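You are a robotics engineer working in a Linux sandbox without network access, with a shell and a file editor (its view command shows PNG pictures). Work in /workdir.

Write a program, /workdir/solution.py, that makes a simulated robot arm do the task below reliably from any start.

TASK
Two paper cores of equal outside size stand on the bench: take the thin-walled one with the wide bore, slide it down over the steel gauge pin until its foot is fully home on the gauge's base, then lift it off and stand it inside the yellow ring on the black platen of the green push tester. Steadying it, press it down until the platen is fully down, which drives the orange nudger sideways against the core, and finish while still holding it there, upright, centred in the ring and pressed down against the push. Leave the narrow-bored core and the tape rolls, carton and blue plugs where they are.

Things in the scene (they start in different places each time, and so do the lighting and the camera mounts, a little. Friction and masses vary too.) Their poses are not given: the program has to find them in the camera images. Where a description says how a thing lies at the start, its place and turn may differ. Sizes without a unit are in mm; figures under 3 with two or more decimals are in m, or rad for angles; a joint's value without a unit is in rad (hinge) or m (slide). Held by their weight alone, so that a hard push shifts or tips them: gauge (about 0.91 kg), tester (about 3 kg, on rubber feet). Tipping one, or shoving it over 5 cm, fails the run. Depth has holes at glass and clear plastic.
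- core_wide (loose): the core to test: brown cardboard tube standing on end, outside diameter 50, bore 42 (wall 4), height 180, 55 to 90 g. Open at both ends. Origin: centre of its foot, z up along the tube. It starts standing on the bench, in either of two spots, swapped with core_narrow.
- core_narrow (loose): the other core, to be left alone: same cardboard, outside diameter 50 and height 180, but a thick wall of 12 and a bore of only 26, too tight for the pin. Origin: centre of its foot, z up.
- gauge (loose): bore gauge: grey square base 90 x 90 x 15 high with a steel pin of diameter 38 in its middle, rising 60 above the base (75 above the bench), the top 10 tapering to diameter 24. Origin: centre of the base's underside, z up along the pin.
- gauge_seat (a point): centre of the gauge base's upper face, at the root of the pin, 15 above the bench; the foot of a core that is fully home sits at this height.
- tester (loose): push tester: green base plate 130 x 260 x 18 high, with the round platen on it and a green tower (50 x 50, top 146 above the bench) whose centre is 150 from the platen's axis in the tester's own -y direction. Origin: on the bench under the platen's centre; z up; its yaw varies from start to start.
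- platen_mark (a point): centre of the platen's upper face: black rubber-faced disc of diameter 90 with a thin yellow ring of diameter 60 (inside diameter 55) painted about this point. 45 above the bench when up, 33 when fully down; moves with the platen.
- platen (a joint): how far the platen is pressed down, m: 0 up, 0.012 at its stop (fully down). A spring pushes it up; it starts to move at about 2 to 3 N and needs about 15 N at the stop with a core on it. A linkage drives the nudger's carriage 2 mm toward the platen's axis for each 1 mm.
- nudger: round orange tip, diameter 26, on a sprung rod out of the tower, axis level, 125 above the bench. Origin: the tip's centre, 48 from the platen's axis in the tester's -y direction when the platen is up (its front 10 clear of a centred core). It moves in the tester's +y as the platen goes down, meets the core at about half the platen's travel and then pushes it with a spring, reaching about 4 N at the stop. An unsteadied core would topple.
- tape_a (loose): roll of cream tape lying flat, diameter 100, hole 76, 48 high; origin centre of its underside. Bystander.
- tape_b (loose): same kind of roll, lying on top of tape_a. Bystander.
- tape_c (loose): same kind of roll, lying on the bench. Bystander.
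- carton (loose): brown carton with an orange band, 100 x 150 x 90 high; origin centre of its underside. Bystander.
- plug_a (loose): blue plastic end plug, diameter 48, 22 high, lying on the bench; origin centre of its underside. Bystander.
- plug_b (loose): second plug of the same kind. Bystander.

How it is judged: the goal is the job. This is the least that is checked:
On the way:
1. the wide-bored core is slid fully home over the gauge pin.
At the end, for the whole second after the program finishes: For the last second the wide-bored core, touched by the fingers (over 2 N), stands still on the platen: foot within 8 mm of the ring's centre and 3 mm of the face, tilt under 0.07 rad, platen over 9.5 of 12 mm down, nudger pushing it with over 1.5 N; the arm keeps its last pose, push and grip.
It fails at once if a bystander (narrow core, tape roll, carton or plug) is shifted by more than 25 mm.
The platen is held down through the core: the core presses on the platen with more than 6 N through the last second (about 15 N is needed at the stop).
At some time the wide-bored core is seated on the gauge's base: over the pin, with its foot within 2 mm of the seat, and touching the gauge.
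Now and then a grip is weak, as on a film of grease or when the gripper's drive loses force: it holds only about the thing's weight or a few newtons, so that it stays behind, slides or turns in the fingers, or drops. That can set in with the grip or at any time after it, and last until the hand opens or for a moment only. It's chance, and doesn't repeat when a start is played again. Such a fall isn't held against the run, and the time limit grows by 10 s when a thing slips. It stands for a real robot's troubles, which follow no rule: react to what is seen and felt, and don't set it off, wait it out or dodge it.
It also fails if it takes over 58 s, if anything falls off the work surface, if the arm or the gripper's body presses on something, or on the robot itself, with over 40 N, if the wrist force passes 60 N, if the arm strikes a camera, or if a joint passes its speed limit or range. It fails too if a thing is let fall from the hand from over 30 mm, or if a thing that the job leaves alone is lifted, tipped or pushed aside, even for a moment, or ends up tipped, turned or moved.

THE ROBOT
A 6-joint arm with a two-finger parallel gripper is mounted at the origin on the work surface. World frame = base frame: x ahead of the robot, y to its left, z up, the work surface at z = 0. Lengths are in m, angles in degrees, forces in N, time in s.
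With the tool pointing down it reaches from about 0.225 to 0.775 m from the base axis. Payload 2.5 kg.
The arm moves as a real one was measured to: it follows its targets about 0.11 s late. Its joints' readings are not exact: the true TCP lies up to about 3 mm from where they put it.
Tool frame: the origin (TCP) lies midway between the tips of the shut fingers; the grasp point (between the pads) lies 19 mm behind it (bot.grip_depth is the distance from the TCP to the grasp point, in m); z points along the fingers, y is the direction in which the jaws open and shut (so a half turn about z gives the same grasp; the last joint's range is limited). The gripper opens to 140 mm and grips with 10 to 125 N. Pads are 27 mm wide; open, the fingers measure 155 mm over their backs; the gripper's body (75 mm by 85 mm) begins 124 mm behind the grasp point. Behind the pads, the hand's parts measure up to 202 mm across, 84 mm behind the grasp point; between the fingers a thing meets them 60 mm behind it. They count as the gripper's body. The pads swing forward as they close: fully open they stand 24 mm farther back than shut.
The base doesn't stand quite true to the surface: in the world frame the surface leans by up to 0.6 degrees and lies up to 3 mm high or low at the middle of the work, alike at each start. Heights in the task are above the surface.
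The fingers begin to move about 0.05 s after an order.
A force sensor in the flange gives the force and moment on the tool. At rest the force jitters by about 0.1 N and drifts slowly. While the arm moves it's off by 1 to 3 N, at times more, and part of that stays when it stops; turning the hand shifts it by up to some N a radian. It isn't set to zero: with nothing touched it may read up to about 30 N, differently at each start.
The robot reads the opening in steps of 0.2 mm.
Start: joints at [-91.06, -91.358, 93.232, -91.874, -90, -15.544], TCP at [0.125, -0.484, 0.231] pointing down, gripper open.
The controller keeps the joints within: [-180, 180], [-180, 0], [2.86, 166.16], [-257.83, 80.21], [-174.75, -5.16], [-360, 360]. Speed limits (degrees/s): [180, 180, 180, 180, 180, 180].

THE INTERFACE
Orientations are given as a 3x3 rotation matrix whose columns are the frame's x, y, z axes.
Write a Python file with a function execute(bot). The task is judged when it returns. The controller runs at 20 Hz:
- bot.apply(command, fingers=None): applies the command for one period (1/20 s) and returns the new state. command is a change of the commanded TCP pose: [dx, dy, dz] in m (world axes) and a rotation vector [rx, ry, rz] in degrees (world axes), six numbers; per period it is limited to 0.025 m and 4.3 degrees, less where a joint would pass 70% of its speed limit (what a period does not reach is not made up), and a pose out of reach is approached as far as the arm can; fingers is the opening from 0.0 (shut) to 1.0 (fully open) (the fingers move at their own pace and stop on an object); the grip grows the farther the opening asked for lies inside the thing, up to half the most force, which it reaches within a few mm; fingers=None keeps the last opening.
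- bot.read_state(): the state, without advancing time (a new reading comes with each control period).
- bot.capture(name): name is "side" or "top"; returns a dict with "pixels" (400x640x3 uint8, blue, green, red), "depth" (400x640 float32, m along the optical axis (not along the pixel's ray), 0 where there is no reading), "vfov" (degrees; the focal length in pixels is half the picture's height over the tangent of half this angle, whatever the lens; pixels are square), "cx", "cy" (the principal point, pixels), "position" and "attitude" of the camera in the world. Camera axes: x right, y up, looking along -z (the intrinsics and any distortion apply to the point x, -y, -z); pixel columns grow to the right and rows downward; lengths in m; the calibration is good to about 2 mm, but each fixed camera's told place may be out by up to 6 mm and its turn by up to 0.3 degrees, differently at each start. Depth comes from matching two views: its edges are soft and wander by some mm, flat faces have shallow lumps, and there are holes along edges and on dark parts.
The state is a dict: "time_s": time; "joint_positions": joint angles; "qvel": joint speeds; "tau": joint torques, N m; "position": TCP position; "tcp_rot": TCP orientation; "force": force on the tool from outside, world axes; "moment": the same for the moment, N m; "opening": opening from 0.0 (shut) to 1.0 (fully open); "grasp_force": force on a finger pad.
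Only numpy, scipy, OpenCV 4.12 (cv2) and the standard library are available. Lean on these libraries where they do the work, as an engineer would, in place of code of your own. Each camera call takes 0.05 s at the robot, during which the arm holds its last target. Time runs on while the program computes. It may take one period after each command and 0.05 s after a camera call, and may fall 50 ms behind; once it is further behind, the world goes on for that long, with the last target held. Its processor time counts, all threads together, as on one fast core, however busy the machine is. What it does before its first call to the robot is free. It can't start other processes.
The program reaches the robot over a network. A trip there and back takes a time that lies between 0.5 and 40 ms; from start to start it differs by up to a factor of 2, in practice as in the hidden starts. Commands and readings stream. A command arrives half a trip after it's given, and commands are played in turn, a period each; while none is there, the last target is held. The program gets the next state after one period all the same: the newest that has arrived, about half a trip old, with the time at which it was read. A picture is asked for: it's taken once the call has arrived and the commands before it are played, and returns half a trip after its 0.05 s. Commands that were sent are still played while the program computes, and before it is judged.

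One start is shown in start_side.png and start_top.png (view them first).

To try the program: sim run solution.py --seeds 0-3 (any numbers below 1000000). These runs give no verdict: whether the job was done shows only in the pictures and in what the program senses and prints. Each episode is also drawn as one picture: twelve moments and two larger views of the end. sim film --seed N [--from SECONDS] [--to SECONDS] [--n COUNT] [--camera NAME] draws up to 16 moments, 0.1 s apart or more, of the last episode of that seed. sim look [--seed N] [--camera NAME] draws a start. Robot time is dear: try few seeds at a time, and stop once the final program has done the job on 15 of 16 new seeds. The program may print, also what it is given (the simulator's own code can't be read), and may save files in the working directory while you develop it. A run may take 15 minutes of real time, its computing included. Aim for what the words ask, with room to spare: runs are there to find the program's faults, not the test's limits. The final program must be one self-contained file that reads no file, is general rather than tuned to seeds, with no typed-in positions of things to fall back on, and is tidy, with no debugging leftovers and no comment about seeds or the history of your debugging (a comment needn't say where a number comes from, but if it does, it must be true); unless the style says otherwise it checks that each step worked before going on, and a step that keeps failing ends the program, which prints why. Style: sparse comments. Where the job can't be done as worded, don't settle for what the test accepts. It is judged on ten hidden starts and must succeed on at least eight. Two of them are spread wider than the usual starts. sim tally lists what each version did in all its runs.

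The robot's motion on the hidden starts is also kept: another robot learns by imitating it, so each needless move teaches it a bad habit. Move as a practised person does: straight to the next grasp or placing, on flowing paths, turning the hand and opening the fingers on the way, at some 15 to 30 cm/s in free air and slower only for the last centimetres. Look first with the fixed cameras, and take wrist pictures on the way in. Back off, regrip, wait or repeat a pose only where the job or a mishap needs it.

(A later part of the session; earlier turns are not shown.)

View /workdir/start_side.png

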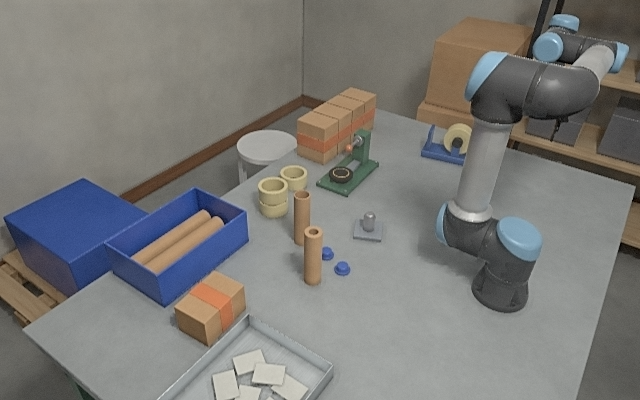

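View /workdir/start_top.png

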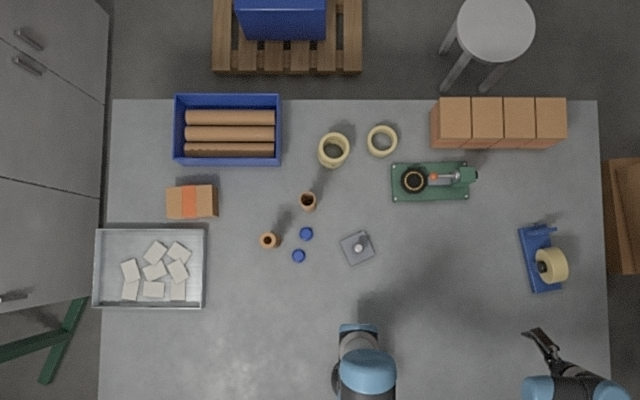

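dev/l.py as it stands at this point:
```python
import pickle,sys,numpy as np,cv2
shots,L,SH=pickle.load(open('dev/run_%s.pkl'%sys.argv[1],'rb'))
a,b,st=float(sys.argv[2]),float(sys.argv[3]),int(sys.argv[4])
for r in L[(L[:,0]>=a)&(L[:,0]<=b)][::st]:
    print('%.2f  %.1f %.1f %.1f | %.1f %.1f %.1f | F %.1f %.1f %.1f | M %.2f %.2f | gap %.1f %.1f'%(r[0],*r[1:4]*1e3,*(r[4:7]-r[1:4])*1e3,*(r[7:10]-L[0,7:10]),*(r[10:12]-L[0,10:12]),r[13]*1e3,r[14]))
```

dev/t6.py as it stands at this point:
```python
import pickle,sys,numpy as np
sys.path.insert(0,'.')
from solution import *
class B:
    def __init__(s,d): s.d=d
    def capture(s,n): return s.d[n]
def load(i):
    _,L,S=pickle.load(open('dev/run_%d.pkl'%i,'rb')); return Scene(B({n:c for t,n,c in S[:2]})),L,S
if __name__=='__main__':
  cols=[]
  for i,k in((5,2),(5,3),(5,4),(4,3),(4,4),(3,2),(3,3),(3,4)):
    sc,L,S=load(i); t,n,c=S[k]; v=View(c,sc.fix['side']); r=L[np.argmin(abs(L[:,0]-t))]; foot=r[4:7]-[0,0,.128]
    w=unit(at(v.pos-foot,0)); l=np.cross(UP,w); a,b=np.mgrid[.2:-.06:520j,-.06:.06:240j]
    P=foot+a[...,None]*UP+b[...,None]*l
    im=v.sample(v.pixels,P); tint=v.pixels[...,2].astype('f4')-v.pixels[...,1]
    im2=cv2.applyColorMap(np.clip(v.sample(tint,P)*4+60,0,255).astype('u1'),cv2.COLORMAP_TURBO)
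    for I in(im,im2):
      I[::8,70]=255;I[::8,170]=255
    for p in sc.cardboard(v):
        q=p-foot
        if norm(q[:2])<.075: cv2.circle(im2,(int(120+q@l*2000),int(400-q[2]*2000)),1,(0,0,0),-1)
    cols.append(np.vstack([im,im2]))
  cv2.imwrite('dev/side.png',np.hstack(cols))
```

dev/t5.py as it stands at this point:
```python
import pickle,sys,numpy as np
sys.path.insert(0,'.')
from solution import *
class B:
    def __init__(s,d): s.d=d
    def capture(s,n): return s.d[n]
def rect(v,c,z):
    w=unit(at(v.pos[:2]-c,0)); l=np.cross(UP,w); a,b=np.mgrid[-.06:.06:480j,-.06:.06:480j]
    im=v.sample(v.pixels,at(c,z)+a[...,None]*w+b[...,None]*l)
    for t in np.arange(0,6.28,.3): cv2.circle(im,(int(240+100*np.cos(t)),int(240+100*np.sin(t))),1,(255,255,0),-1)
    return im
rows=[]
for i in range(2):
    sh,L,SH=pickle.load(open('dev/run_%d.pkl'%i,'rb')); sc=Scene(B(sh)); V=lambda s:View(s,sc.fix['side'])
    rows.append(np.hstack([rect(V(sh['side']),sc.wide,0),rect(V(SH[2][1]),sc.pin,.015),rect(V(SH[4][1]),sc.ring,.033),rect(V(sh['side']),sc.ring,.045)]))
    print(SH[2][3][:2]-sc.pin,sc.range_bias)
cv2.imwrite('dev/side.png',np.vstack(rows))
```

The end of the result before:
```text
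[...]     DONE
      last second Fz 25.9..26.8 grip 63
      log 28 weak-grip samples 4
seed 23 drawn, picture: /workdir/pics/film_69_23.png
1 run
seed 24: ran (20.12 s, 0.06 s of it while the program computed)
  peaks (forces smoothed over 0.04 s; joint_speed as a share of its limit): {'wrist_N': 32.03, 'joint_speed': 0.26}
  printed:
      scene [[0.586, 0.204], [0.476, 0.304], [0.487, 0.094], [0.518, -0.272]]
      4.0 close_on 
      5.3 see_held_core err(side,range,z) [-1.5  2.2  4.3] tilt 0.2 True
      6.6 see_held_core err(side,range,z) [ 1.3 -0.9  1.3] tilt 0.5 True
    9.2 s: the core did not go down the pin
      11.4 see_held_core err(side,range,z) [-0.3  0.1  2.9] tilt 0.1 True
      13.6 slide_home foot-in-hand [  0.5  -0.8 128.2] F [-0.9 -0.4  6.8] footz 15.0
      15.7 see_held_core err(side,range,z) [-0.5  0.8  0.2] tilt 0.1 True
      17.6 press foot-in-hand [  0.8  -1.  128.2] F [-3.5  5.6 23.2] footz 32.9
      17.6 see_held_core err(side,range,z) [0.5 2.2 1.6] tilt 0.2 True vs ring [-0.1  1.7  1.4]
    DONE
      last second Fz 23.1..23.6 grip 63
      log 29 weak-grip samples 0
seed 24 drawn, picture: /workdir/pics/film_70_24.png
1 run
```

```bash
cd /workdir; python3 dev/l.py 27 4.6 6 1 | cut -c1-110;  python3 dev/l.py 26 4.8 5.6 1 | cut -c1-110; python3 dev/l.py 28 8.3 10 1 | cut -c1-110
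```

View /workdir/pics/film_67_21.png

```text
4.61  621.9 201.1 222.5 | 0.8 0.8 -37.9 | F 3.3 0.3 -1.8 | M -0.95 -0.52 | gap 47.6 61.8
4.66  619.7 198.6 234.5 | 3.0 3.1 -36.3 | F 4.0 0.5 -0.4 | M -0.88 -0.57 | gap 47.6 61.8
4.71  616.3 194.6 243.4 | 6.1 6.6 -31.7 | F 4.9 1.1 0.3 | M -0.82 -0.61 | gap 47.6 61.8
4.76  611.6 189.3 249.5 | 9.4 10.4 -25.1 | F 3.9 0.7 0.4 | M -0.84 -0.63 | gap 47.6 61.8
4.81  605.6 182.3 253.0 | 13.0 14.5 -18.0 | F 4.2 1.4 1.3 | M -0.79 -0.64 | gap 47.6 61.8
4.86  597.9 173.5 254.0 | 16.9 19.0 -10.8 | F 5.4 2.0 1.7 | M -0.79 -0.65 | gap 47.6 61.8
4.91  589.0 163.2 254.0 | 20.7 23.4 -5.3 | F 5.2 1.6 0.7 | M -0.79 -0.66 | gap 47.6 61.8
4.96  579.9 152.8 254.0 | 23.3 26.3 -2.2 | F 5.3 1.1 0.4 | M -0.80 -0.67 | gap 47.6 61.8
5.01  570.8 142.3 254.0 | 24.5 27.7 -0.8 | F 5.1 0.7 0.6 | M -0.83 -0.60 | gap 47.6 61.8
5.06  562.4 132.7 254.0 | 24.3 27.5 -0.3 | F 4.5 0.3 -0.4 | M -0.90 -0.56 | gap 47.6 61.8
5.11  555.5 124.7 253.3 | 22.4 25.3 0.7 | F 3.9 0.2 -0.9 | M -0.96 -0.52 | gap 47.6 61.8
5.16  550.3 118.7 250.3 | 19.1 21.5 3.7 | F 3.0 -0.3 -0.1 | M -0.95 -0.45 | gap 49.6 0.5
5.21  547.2 115.1 245.5 | 14.7 16.4 8.2 | F 3.0 -0.6 0.7 | M -1.05 -0.44 | gap 51.0 0.0
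5.26  545.9 113.7 240.4 | 9.7 10.6 11.6 | F 2.8 -0.7 1.3 | M -1.07 -0.40 | gap 51.0 0.0
5.31  545.7 113.4 237.5 | 5.4 5.8 11.1 | F 2.9 -1.4 2.1 | M -1.07 -0.44 | gap 48.8 5.4
5.36  545.7 113.4 236.0 | 4.6 3.5 11.2 | F 6.1 9.1 62.8 | M 3.41 -1.04 | gap 45.0 57.9
4.81  525.0 201.8 253.8 | 11.9 27.0 -12.1 | F -1.6 0.8 1.2 | M 0.14 -0.12 | gap 47.5 61.8
4.86  519.6 189.3 254.0 | 13.2 29.9 -6.4 | F -1.6 1.8 0.5 | M 0.13 -0.15 | gap 47.5 61.8
4.91  514.3 176.8 254.0 | 13.8 31.3 -2.8 | F -2.6 2.4 0.8 | M 0.08 -0.17 | gap 47.5 61.8
4.96  509.0 164.3 254.0 | 14.1 31.9 -1.0 | F -2.5 1.5 -0.3 | M 0.04 -0.14 | gap 47.5 61.8
5.01  503.6 151.8 254.0 | 14.2 32.1 -0.3 | F -2.9 0.1 0.4 | M 0.04 -0.10 | gap 47.5 61.8
5.06  498.3 139.3 254.0 | 14.1 32.2 -0.1 | F -2.2 1.2 0.8 | M 0.03 -0.11 | gap 50.8 0.0
5.11  492.9 126.9 254.0 | 14.1 32.2 0.1 | F -1.7 1.4 0.8 | M 0.02 -0.07 | gap 52.0 0.0
5.16  487.6 114.4 254.0 | 14.1 32.2 0.1 | F -2.6 1.3 -0.1 | M 0.14 -0.06 | gap 48.0 0.0
5.21  482.3 101.9 254.0 | 14.1 32.2 0.1 | F -2.9 0.3 -0.4 | M 0.02 -0.09 | gap 35.9 0.0
5.26  482.3 101.9 254.0 | 8.8 19.7 0.2 | F -3.2 2.1 -0.8 | M -0.02 -0.11 | gap 30.2 0.0
5.31  482.3 101.9 254.0 | 4.2 9.2 0.2 | F -3.5 -2.8 -0.8 | M -0.41 0.09 | gap 34.0 0.0
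5.36  482.3 101.9 254.0 | 1.8 3.7 0.2 | F -2.9 -1.1 0.3 | M -0.23 0.01 | gap 46.1 0.0
5.41  482.3 101.9 254.0 | 0.8 1.4 0.3 | F -3.4 0.1 0.4 | M -0.09 -0.05 | gap 58.6 0.0
5.46  482.3 101.9 254.0 | 0.3 0.5 0.2 | F -2.8 0.5 0.8 | M -0.03 -0.07 | gap 71.2 0.0
5.51  482.3 101.9 254.0 | 0.1 0.1 0.1 | F -2.8 1.0 0.1 | M 0.00 -0.09 | gap 83.0 0.0
5.56  482.3 101.9 254.0 | 0.1 0.0 0.1 | F -2.6 0.6 0.2 | M 0.01 -0.09 | gap 85.0 0.0
8.34  493.9 -55.7 238.0 | 3.3 27.9 -8.5 | F -11.1 7.7 0.9 | M 0.18 -0.16 | gap 48.5 62.0
8.39  492.4 -69.3 238.5 | 3.8 32.0 -4.8 | F -11.3 6.1 -0.2 | M 0.13 -0.17 | gap 48.5 61.9
8.44  490.9 -83.0 238.5 | 4.1 34.1 -2.2 | F -11.2 5.9 0.1 | M 0.03 -0.16 | gap 48.5 61.9
8.49  489.4 -96.6 238.5 | 4.2 34.9 -0.9 | F -10.8 6.0 -0.6 | M -0.04 -0.16 | gap 48.5 62.0
8.54  488.0 -110.2 238.5 | 4.2 35.2 -0.3 | F -11.1 5.8 0.9 | M -0.03 -0.15 | gap 51.1 0.0
8.59  486.5 -123.8 238.5 | 4.2 35.3 -0.1 | F -11.5 5.2 0.1 | M -0.07 -0.15 | gap 52.0 0.0
8.64  485.0 -137.4 238.5 | 4.2 35.4 -0.0 | F -12.2 6.3 -2.2 | M 0.01 -0.02 | gap 48.3 18.3
8.69  483.5 -151.0 238.5 | 4.2 35.4 -0.1 | F -11.8 5.4 -0.6 | M -0.05 -0.14 | gap 44.2 61.9
8.74  482.1 -164.3 238.2 | 4.1 35.0 0.2 | F -11.6 4.7 -1.1 | M -0.07 -0.14 | gap 44.0 61.8
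8.79  480.9 -175.3 235.9 | 3.8 32.5 2.5 | F -12.0 4.8 -1.2 | M -0.08 -0.14 | gap 44.0 61.8
8.84  480.0 -183.6 231.5 | 3.4 27.7 6.5 | F -12.2 5.1 -1.3 | M -0.19 -0.14 | gap 44.0 61.8
8.89  479.3 -189.2 225.0 | 2.7 21.6 11.3 | F -10.7 3.8 0.3 | M -0.22 -0.12 | gap 44.0 61.8
8.94  479.0 -192.0 218.1 | 1.9 14.8 14.8 | F -10.8 3.7 0.1 | M -0.26 -0.12 | gap 44.0 61.8
8.99  478.9 -192.9 212.8 | 1.2 8.6 15.1 | F -10.8 4.2 0.4 | M -0.28 -0.12 | gap 44.0 61.8
9.04  478.9 -193.1 209.9 | 0.6 4.2 12.0 | F -10.8 8.2 10.6 | M 1.50 0.21 | gap 44.0 62.7
9.09  480.0 -183.5 215.9 | -0.9 -7.4 0.7 | F -11.2 8.1 5.0 | M 1.73 0.54 | gap 44.0 62.3
9.14  480.2 -182.3 216.7 | -1.1 -8.0 -2.9 | F -12.2 5.7 6.3 | M 0.49 -0.05 | gap 44.0 62.7
9.19  480.5 -179.9 218.2 | -0.7 -7.6 -3.4 | F -10.1 2.7 4.5 | M -1.51 -0.81 | gap 44.0 62.5
9.24  480.9 -176.2 221.4 | -0.6 -8.5 -4.9 | F -10.3 1.9 4.0 | M -1.47 -0.56 | gap 44.0 62.4
9.29  481.1 -174.3 227.2 | -0.6 -7.6 -9.1 | F -10.9 2.2 3.1 | M -1.30 -0.44 | gap 44.0 62.3
9.34  481.1 -174.0 235.6 | -0.4 -4.8 -14.9 | F -11.4 3.8 -0.0 | M -0.73 -0.26 | gap 44.0 62.1
9.39  481.1 -174.0 245.3 | -0.4 -2.2 -20.2 | F -10.8 5.4 -1.7 | M 0.07 -0.14 | gap 44.0 62.0
9.44  481.1 -174.0 254.8 | -0.3 -0.8 -23.0 | F -11.1 5.5 -2.3 | M -0.01 -0.17 | gap 44.0 62.0
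9.49  481.1 -174.0 262.3 | -0.1 -0.3 -22.1 | F -12.0 5.1 -1.6 | M -0.04 -0.15 | gap 44.0 62.0
9.54  481.1 -174.0 267.6 | 0.1 -0.1 -18.6 | F -11.4 5.5 0.2 | M -0.05 -0.14 | gap 44.0 62.0
9.59  481.1 -174.0 270.5 | 0.2 -0.1 -13.5 | F -11.3 4.7 -0.4 | M -0.05 -0.14 | gap 44.0 62.0
9.64  481.1 -174.0 272.0 | 0.2 -0.2 -8.6 | F -11.6 5.0 -0.2 | M -0.07 -0.14 | gap 44.0 62.0
9.69  481.1 -174.0 272.0 | 0.2 -0.1 -4.3 | F -11.8 5.6 -0.5 | M -0.08 -0.15 | gap 44.0 62.0
9.74  481.1 -174.0 272.0 | 0.2 -0.1 -1.8 | F -11.9 5.7 -0.0 | M -0.07 -0.14 | gap 44.0 62.0
9.79  481.1 -174.0 272.0 | 0.1 -0.1 -0.7 | F -11.0 5.5 -0.1 | M -0.06 -0.14 | gap 44.0 62.0
9.92  481.2 -174.0 270.5 | -0.1 0.1 1.4 | F -11.7 5.0 -0.8 | M -0.06 -0.14 | gap 44.0 62.0
9.97  481.4 -174.6 267.9 | -0.2 0.5 3.8 | F -11.4 5.2 -0.2 | M -0.07 -0.14 | gap 44.0 62.0
```

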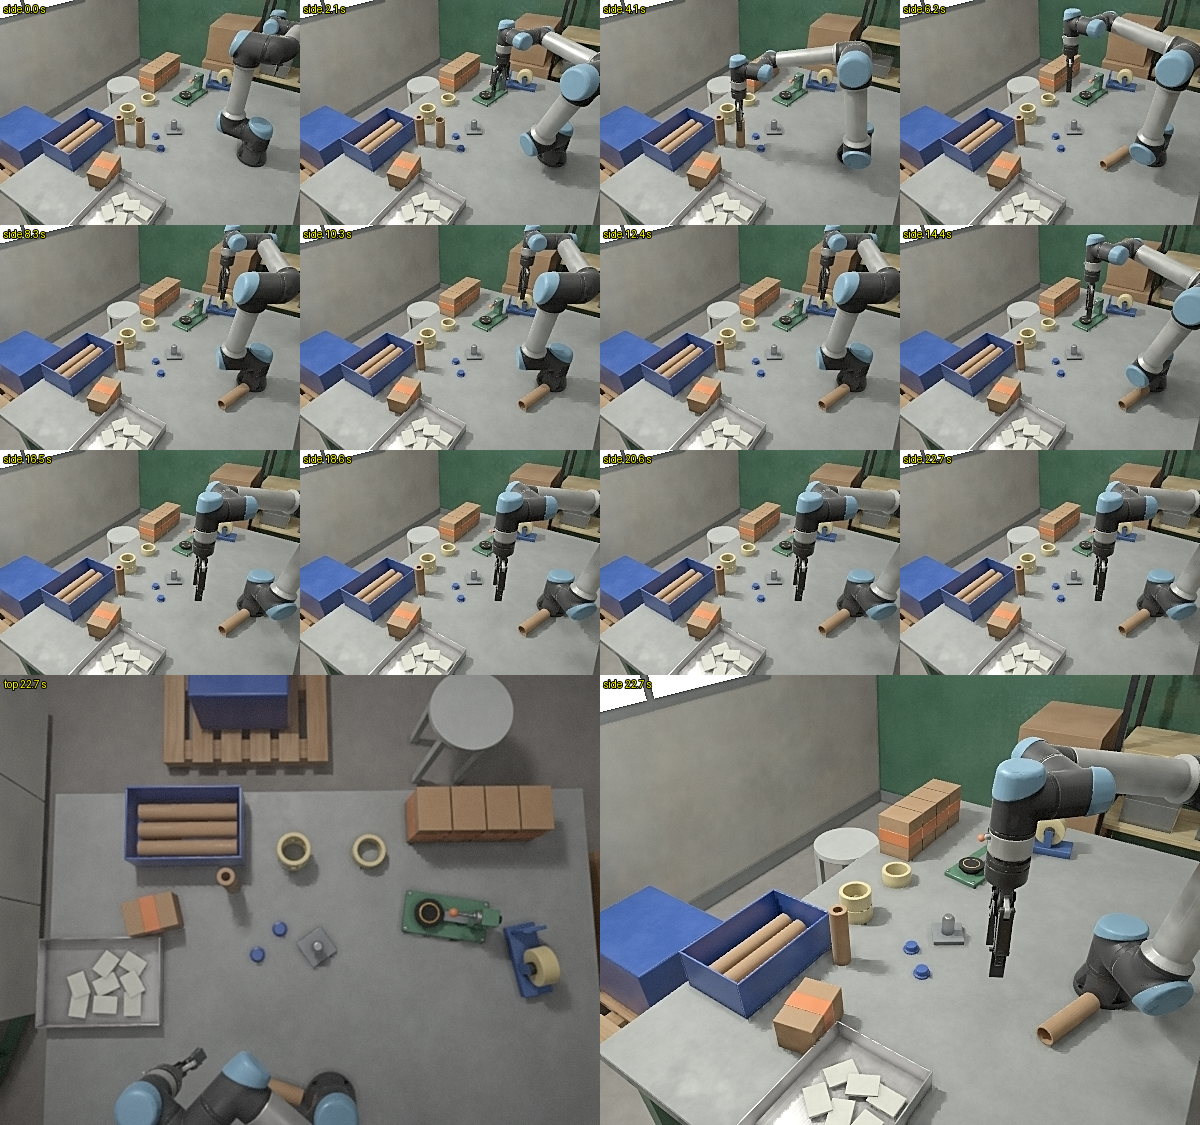

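```bash
cd /workdir; cat > dev/t5.py <<'E'
from t6 import *
def rect(v,c,z):
    w=unit(at(v.pos[:2]-c,0)); l=np.cross(UP,w); a,b=np.mgrid[-.05:.05:300j,-.05:.05:300j]
    return v.sample(v.pixels,at(c,z)+a[...,None]*w+b[...,None]*l)
ims=[]
for i in (6,7,8,9,10,11,14,15,16,17,18,20,21,22,23,24,25,29):
    sc,L,S=load(i); ims.append(rect(View(S[-1][2],sc.fix['side']),sc.ring,.033))
cv2.imwrite('dev/side.png',np.vstack([np.hstack(ims[i:i+6]) for i in(0,6,12)]))
E
python3 dev/t5.py; awk 'length>120{print FILENAME": "FNR}' solution.py; sed -n '/^class Job/,$p' solution.py
```

View /workdir/dev/side.png

```text
class Job:
    def __init__(self, bot):
        self.bot, self.scene = bot, Scene(bot)
        self.arm = Arm(bot, self.scene, self.watch)
        self.standing = at(self.scene.wide, 0.0)  # the core's foot when it is known to stand free
        self.lost_at = self.standing
        self.held = self.gauged = False
        self.askew = False  # it sits badly in the hand: regrip once it is supported
        self.doubt = 0.0  # how far the foot's height in the hand may be out
        self.jaw_error = None  # the cameras' error along the jaws, known once the pin has confirmed it
        self.foot_in_hand, self.axis_in_hand = GRIP_Z * UP, -UP

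    def run(self):
        for _ in range(7):
            try:
                if not self.held:
                    self.fetch()
                if not self.gauged:
                    self.gauge()
                self.test()
                return
            except Mishap as mishap:
                print(f"{self.bot.read_state()['time_s']:.1f} s: {mishap}")
        raise Failure("too many mishaps")

    def watch(self):
        if self.held and self.arm.gap < 2 * CORE_R - 0.009:
            self.held, self.standing, self.lost_at = False, None, self.arm.pos
            raise Mishap("the core slipped out of the fingers")
        if self.held and self.arm.grip < FIRM_GRIP:
            self.doubt = max(self.doubt, 0.05)

    # ---- the core in the hand

    def foot(self):
        return self.arm.pos + self.arm.rot @ self.foot_in_hand

    def aimed_foot(self):
        return self.arm.target + self.arm.target_rot @ self.foot_in_hand

    def move_foot(self, corners, cuts=(), **options):
        """Travel so that the foot passes the given corners and the core ends upright."""
        rot = turn_between(self.arm.target_rot @ self.axis_in_hand, UP) @ self.arm.target_rot
        self.arm.travel([corner - rot @ self.foot_in_hand for corner in corners], cuts, rot, **options)

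    def see_held_core(self):
        """Foot and axis of the held core from the side camera, and whether its outline was clear."""
        arm = self.arm
        view = self.scene.view("side")
        arm.read(self.bot.read_state())
        foot, axis = self.foot(), arm.rot @ self.axis_in_hand
        points = self.scene.cardboard(view)
        points = points[(norm(np.cross(points - foot, axis)) < 0.075) & (np.abs((points - foot) @ axis - 0.05) < 0.12)]
        if norm(foot[:2] - self.scene.ring) < 0.08:
            points = points[points[:, 2] > PLATEN_Z + 0.008]
        points = max(clusters(points, 250), key=len, default=None)
        if points is None:
            return foot, axis, False
        foot, rough_axis, _ = fit_tube(points, foot, axis, [unit(np.cross(arm.rot[:, 1], axis))])
        if angle_between(rough_axis, axis) < 0.08:  # within what depth can tell
            return refine_upright(view, points, foot + 0.06 * (rough_axis - axis), axis)
        return refine_upright(view, points, foot, rough_axis)

    def check_hold(self, resting=False):
        """Update how the core sits in the hand; True if it has slid or turned."""
        arm = self.arm
        foot, axis, sharp = self.see_held_core()
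        error, expected = foot - self.foot(), arm.rot @ self.axis_in_hand
        if resting or error[2] > 0.008:  # the foot is hidden, or merges with what it stands on
            error = error - axis * error[2]
        tilt = angle_between(axis, expected)
        moved = error[2] < -0.012 or norm(error[:2]) > 0.014 or tilt > (0.05 if sharp else 0.1)
        slid = moved or error[2] < -0.005 or self.doubt > 0.008
        if moved:
            self.askew, self.axis_in_hand = True, axis @ arm.rot
        else:
            error = error + 0.04 * (axis - expected)  # the core's middle is seen better than its foot
            toward = unit(at(self.scene.eye - foot, 0))
            side = np.cross(UP, toward)
            trust = (0.6, 0.8) if self.jaw_error is None or self.askew or slid else (0.25, 0.6)
            error = trust[0] * (error @ toward) * toward + trust[1] * (error @ side) * side + slid * error[2] * UP
        if slid:
            self.doubt = 0.008
        self.foot_in_hand = self.foot_in_hand + error @ arm.rot
        return moved

    def line_up(self, hover):
        for _ in range(3):
            self.arm.step()
            if not self.check_hold():
                break
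            print("the core has moved in the fingers")
            self.move_foot([at(self.aimed_foot(), hover[2]), hover], [(0.005, 0.005)], speed=0.15)
            self.arm.hold(3)
        self.arm.tare()

    def carry(self, goal):
        """Take the shortest arch to the goal that clears everything on the bench."""
        start, tallest = self.aimed_foot(), grown(self.scene.heights, CORE_R + 0.025)
        rise = max(tallest[cell_of(start)] + 0.01, 0.055)
        aside = np.cross(UP, unit(at(goal - start, 0)))
        routes = []
        for z in np.maximum([0.11, 0.135, 0.17, 0.23], max(start[2], goal[2] + 0.018)):
            for bow in (0, 0.05, -0.05, 0.1, -0.1, 0.16, -0.16, 0.24, -0.24):
                corners = [at(start, z), at((start + goal) / 2 + bow * aside, z), at(goal, z), goal]
                cuts = [(max(z - rise, 0.005), 0.06), (1, 1), (0.06, 1)]
                path, s = rounded([start] + corners, cuts)
                way = path[(norm((path - start)[:, :2]) > 0.02) & (norm((path - goal)[:, :2]) > 0.06)]
                blocked = np.any(way[:, 2] < tallest[cell_of(way)] + 0.015) or np.any(norm(way[:, :2]) < 0.27)
                routes.append((10 - z if blocked else s[-1] + z, corners, cuts))
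                if not blocked:
                    break
        _, corners, cuts = min(routes, key=lambda route: route[0])

        def guard():
            foot = self.foot()
            if norm((foot - start)[:2]) < 0.02:
                self.arm.tare()
            elif norm(self.arm.side_force(foot)) > 3 or self.arm.force[2] > 8:
                self.back_off(-0.015 * unit(at(goal - start, 0)), 0.05)
                self.check_hold()
                raise Mishap("the core bumped into something")

        self.move_foot(corners, cuts, speed=0.28, guard=guard)

    def back_off(self, shift, rise):
        corner = self.arm.pos + shift
        self.arm.step((self.arm.target + corner) / 2)
        self.arm.travel([corner, corner + rise * UP], [(0.005, 0.01)], speed=0.2)
        self.arm.hold(3)

    # ---- picking up

    def close_on(self, foot, axis):
        arm = self.arm
        for _ in range(2):
            for _ in range(14):
                arm.step(gap=SHUT_GAP)
                if arm.gap < 2 * CORE_R + 0.001:
                    break
            arm.step()
            if abs(arm.gap - 2 * CORE_R) < 0.007 and arm.grip > FIRM_GRIP:
                self.foot_in_hand = (foot - arm.target) @ arm.target_rot
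                self.axis_in_hand = axis @ arm.target_rot
                self.held, self.askew, self.doubt, self.standing = True, False, 0.004, None
                return
            missed = arm.gap < 2 * CORE_R - 0.007
            arm.hold(5, OPEN_GAP)
            if missed:
                break
        self.standing, self.lost_at = None, foot
        raise Mishap("no firm grip on the core")

    def let_go(self, foot):
        self.held, self.standing, self.lost_at = False, foot, self.foot()
        self.arm.hold(5, OPEN_GAP)

    def headroom(self, pos, rot, margin):
        outline = hand_outline(pos, rot)
        below = grown(self.scene.heights, margin)[cell_of(outline)]
        return np.min(np.where(below > 0, outline[:, 2] - below, 1.0))

    def take_standing(self):
        """Grip the core's top with the jaws along the side camera's line of sight, if there is room."""
        arm, foot = self.arm, self.standing
        pos = foot + GRIP_Z * UP - (0 if self.jaw_error is None else self.jaw_error)
        if norm((arm.target - pos)[:2]) < 0.012 and arm.target_rot[2, 2] < -0.98:
            rot = turn_between(arm.target_rot[:, 2], -UP) @ arm.target_rot
            arm.travel([pos], rot=rot, gap=OPEN_GAP, speed=0.15)
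        else:
            sight = unit(at(self.scene.eye - (foot + at(self.scene.ring, 0)) / 2, 0))
            swung = spin(UP * (bearing(pos) - bearing(arm.target))) @ arm.target_rot[:, 1]
            sight *= 1 if sight @ swung > 0 else -1
            options = [hand_frame(spin(UP * np.radians(a)) @ sight, -UP) for a in (0, 20, -20, 40, -40, 65, -65, 90)]
            rot = max(options, key=lambda option: min(self.headroom(pos, option, 0.015), 0.01))
            self.reach_over(pos, rot, foot[2] + TRANSIT_Z)
        arm.step()
        if norm((arm.pos - pos)[:2]) > 0.003 or abs(arm.pos[2] - pos[2]) > 0.008:
            arm.settle()
        self.close_on(foot, UP)

    def reach_over(self, pos, rot, z):
        """Bring the open hand over everything and straight down to a pose."""
        arm = self.arm
        corners, cuts = [], []
        start = arm.target
        if start[2] < z - 0.02:
            start = at(start - 0.06 * arm.target_rot[:, 2], z)
            corners, cuts = [start], [(0.03, 0.03)]
        mid = (start[:2] + pos[:2]) / 2
        if norm(pos - start) > 0.3:
            mid = unit(mid) * max(norm(mid), 0.72 - norm(mid))
        corners += [at(mid, z), at(pos, z), pos]
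        cuts += [(1, 1), (0.09, 0.045)]
        legs = np.cumsum(norm(np.diff([arm.target] + corners, axis=0)))
        turning = (legs[0] * 0.7 / legs[-1] if len(corners) == 4 else 0, (legs[-2] + 0.01) / legs[-1])
        arm.travel(corners, cuts, rot, OPEN_GAP, turning=turning)

    def fetch(self):
        if self.standing is None:
            self.arm.hold(8, OPEN_GAP)
            found = self.scene.find_loose_core([self.scene.view("side")])
            if found is None or found[1][2] < 0.99 or found[2] < 0.13:
                found = self.search()
            end, axis, length = found
            if axis[2] < 0.9:
                self.take_lying(end + axis * length / 2, axis)
                return
            self.standing = self.scene.support_under(end + axis * 0.03)
        self.take_standing()

    def stand_aside(self, place, z, swing=-55):
        """Swing the arm out of the cameras' view of a place."""
        arm = self.arm
        spot = at(spin(UP * (bearing(place) + np.radians(swing))) @ [0.42, 0, 0], max(z, arm.target[2]))
        mid = at(unit((spot + arm.target)[:2]) * 0.5, spot[2])
        arm.travel([at(arm.target, spot[2]), mid, spot], [(0.04, 0.06), (1, 1)])
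        arm.settle()

    def search(self):
        """Find the fallen core once it has come to rest."""
        for swing in (-55, 50):
            self.stand_aside(self.lost_at, 0.3, swing)
            last = None
            for _ in range(15):
                views = [self.scene.view("side"), self.scene.view("top")]
                foot = self.scene.find_standing_core(*views)
                found = self.scene.find_loose_core(views) if foot is None else (foot, UP, CORE_H)
                if found is not None and found[2] > 0.15:
                    centre = found[0] + found[1] * found[2] / 2
                    if last is not None and norm(centre - last) < 0.003:
                        return found
                    last = centre
                self.arm.hold(4)
        raise Failure("the fallen core is not in view, or keeps rolling")

    def take_lying(self, centre, axis):
        """Grip a fallen core aslant near its top end, and turn it upright in the air."""
        arm = self.arm
        axis = axis * (1 if (centre - self.lost_at)[:2] @ axis[:2] > 0 else -1)
        place = self.scene.ring if self.gauged else self.scene.pin
        plans = []
        for flipped, top in enumerate((axis, -axis)):
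            jaw = unit(np.cross(top, UP))
            jaw *= 1 if jaw @ arm.target_rot[:, 1] > 0 else -1
            for slant in np.radians([45, 35, 25]):
                fingers = -np.sin(slant) * top - np.cos(slant) * turn_between(at(top, 0), top) @ UP
                rot = hand_frame(jaw, fingers)
                for along in (0.058, 0.07, 0.046):
                    pos = centre + along * top + 0.013 * fingers
                    room = sum(self.headroom(pos, rot, margin) > 0.004 for margin in (0.0, 0.005, 0.01))
                    if room and within_reach(pos, rot) and within_reach(at(pos, 0.3), rot):
                        plans.append((room - 2.5 * flipped + slant, pos, rot, top))
        for _, pos, rot, top in sorted(plans, key=lambda plan: -plan[0]):
            upright = self.upright_hand(pos, rot, top, place)
            if upright is not None:
                break
        else:
            raise Failure("the fallen core lies where the hand can't take it")
        self.reach_over(pos + 0.05 * UP, rot, 0.28)
        arm.settle()
        arm.travel([pos], speed=0.1)
        arm.step()
        self.close_on(centre - top * CORE_H / 2, top)
        self.askew = True
        over = at(place, 0.2) - upright @ self.foot_in_hand
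        clear = (0.21 - pos[2]) / (over[2] - pos[2] + norm((over - pos)[:2]))
        arm.travel([at(pos, over[2]), over], [(0.08, 0.06)], upright, turning=(clear, 1))
        arm.settle()
        self.check_hold()

    def upright_hand(self, pos, rot, top, place):
        """The handiest orientation that stands a lying core upright over a place, or None."""
        sight = unit(at(self.scene.eye[:2] - place, 0))
        options = [spin(UP * yaw) @ turn_between(top, UP) @ rot for yaw in np.radians(np.arange(0, 360, 15))]
        for option in sorted(options, key=lambda o: turn_size(o, rot) - 3 * abs(o[:, 1] @ sight)):
            turn = Slerp([0, 1], Rotation.from_matrix([rot, option]))
            poses = [(at(pos[:2] + t * (place - pos[:2]), 0.33), turn(t).as_matrix()) for t in np.linspace(0, 1, 7)]
            if all(within_reach(*pose) for pose in poses + [(at(place, 0.15), option)]):
                return option
        return None

    # ---- gauge

    def gauge(self):
        pin = self.scene.pin
        if norm(self.foot()[:2] - pin) < 0.015 and self.foot()[2] < PIN_Z - 0.02:
            self.gauged = True
            return
        hover = at(pin, max(PIN_HOVER, self.scene.visible_above(pin) + 0.01))
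        self.carry(hover)
        self.line_up(hover)
        self.move_foot([at(pin, PIN_Z + 0.002)], speed=0.15, end_speed=0.025)
        self.slide_home()
        self.gauged = True
        if self.askew or self.arm.grip < FIRM_GRIP:
            self.let_go(at(pin, SEAT_Z))
            self.take_standing()

    def slide_home(self):
        """Feed the core down the pin, giving way sideways, until its foot meets the base."""
        arm, start = self.arm, self.arm.target
        stalled = 0
        while stalled < 12:
            height, push = self.foot()[2] - SEAT_Z, arm.force[2]
            if push > 4 and height < min(self.doubt, 0.008):
                break
            if height < -min(self.doubt, 0.008) - 0.002:
                self.let_go(None)
                raise Mishap("the fingers slid down the core on the gauge")
            side = arm.side_force(self.foot())
            give = unit(side) * np.clip((norm(side) - 0.3) * 0.0003, 0, 0.001)
            speed = np.interp(self.aimed_foot()[2] - SEAT_Z, [0.002, 0.004, 0.013, 0.042, 0.05],
                              [0.009, 0.02, 0.07, 0.07, 0.025])
            if height < self.doubt + 0.015 and self.doubt > 0.005:
                speed = min(speed, 0.02)
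            speed = -0.004 * (push > 8) if push > 4 else speed / (1 + (norm(side) / 1.5) ** 2)
            stalled += speed < 0.003
            arm.step(arm.target + at(give, -speed * DT))
        else:
            self.check_hold()
            if self.foot()[2] > SEAT_Z + 0.012:
                self.miss_pin()
            self.askew = True
        given = at(arm.target - start, 0)
        if norm(given) > 0.0003:  # the pin is only felt once the bore's play is used up
            self.foot_in_hand = self.foot_in_hand - (given + 0.001 * unit(given)) @ arm.target_rot
        self.foot_in_hand = self.foot_in_hand + UP * (SEAT_Z - self.foot()[2]) @ arm.rot
        self.doubt = 0.002
        if not self.askew:
            self.jaw_error = at(arm.target_rot[:, 1] * self.foot_in_hand[1], 0)

    def miss_pin(self):
        self.stand_aside(self.scene.pin, self.arm.target[2] + 0.2 - self.aimed_foot()[2])
        top = self.scene.view("top")
        pin = find_pin(top, *top.cloud())
        if pin is not None:
            self.scene.pin = pin
        raise Mishap("the core did not go down the pin")

    # ---- push tester

    def test(self):
        ring = self.scene.ring
        hover = at(ring, max(PLATEN_HOVER, self.scene.visible_above(ring) + 0.01))
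        for _ in range(3):
            foot = self.aimed_foot()
            if norm(foot[:2] - ring) > 0.03:
                self.carry(hover)
            else:
                resting = foot[2] < PLATEN_Z + 0.005
                if resting and not self.check_hold(resting) and norm(self.foot()[:2] - ring) < 0.004:
                    break
                self.move_foot([at(foot, hover[2]), hover], [(0.01, 0.01)], speed=0.2)
            self.line_up(hover)
            self.move_foot([at(ring, PLATEN_Z + 0.012), at(ring, PLATEN_Z + min(self.doubt, 0.008))],
                           [(0.005, 0.005)], speed=0.1, end_speed=0.025)
            if not self.askew and self.arm.grip > FIRM_GRIP:
                break
            self.set_down()
            self.take_standing()
        self.press()
        self.confirm()

    def set_down(self):
        arm = self.arm
        while arm.force[2] < 2 and self.foot()[2] > PLATEN_Z - 0.008:
            arm.step(arm.target - 0.015 * DT * UP)
        self.let_go(at(self.scene.ring, PLATEN_Z))

    def press(self):
        """Press until the force climbs as it only does at the platen's stop."""
        arm, peak, limit = self.arm, 0.0, 19.0
        slack = min(self.doubt, 0.008)
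        while limit < 32:
            push, depth = arm.force[2], PLATEN_Z - self.foot()[2]
            peak = max(peak, push)
            too_soft = push < max(peak - 5, 1000 * (depth - slack - 0.004))
            if too_soft or depth > PLATEN_TRAVEL + slack + 0.005:
                self.ease_off()
                self.let_go(None)
                raise Mishap("the fingers slid down the core on the platen")
            if push > limit:
                arm.hold(3)
                if arm.force[2] > limit + 2.5 and depth > PLATEN_TRAVEL - max(self.doubt, 0.004):
                    return
                limit += 3
                continue
            speed = min(np.interp(push, [5, 13], [0.025, 0.005]), np.interp(depth, [0.004, 0.01], [0.025, 0.005]))
            arm.step(arm.target - speed * DT * UP)
        self.ease_off()
        self.askew = True
        self.back_off(np.zeros(3), 0.02)
        raise Mishap("the platen did not go down")

    def ease_off(self):
        """Let the platen rise, so that the nudger is clear of the core."""
        for _ in range(25):
            if self.arm.force[2] < 2.5:
                break
            self.arm.step(self.arm.target + 0.02 * DT * UP)

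    def confirm(self):
        foot, axis, sharp = self.see_held_core()
        self.arm.step()
        if self.arm.force[2] < 17 or self.arm.grip < FIRM_GRIP:
            self.ease_off()
            self.let_go(None)
            raise Mishap("the grip gave way on the platen")
        if sharp and (norm(foot[:2] - self.scene.ring) > 0.007 or angle_between(axis, UP) > 0.06):
            self.ease_off()
            self.back_off(np.zeros(3), 0.02)
            self.check_hold()
            raise Mishap("the core is not upright in the ring")


def execute(bot):
    try:
        Job(bot).run()
    except Failure as failure:
        print(f"Stopped: {failure}")
    else:
        print("The core is gauged and held pressed down in the ring.")
```

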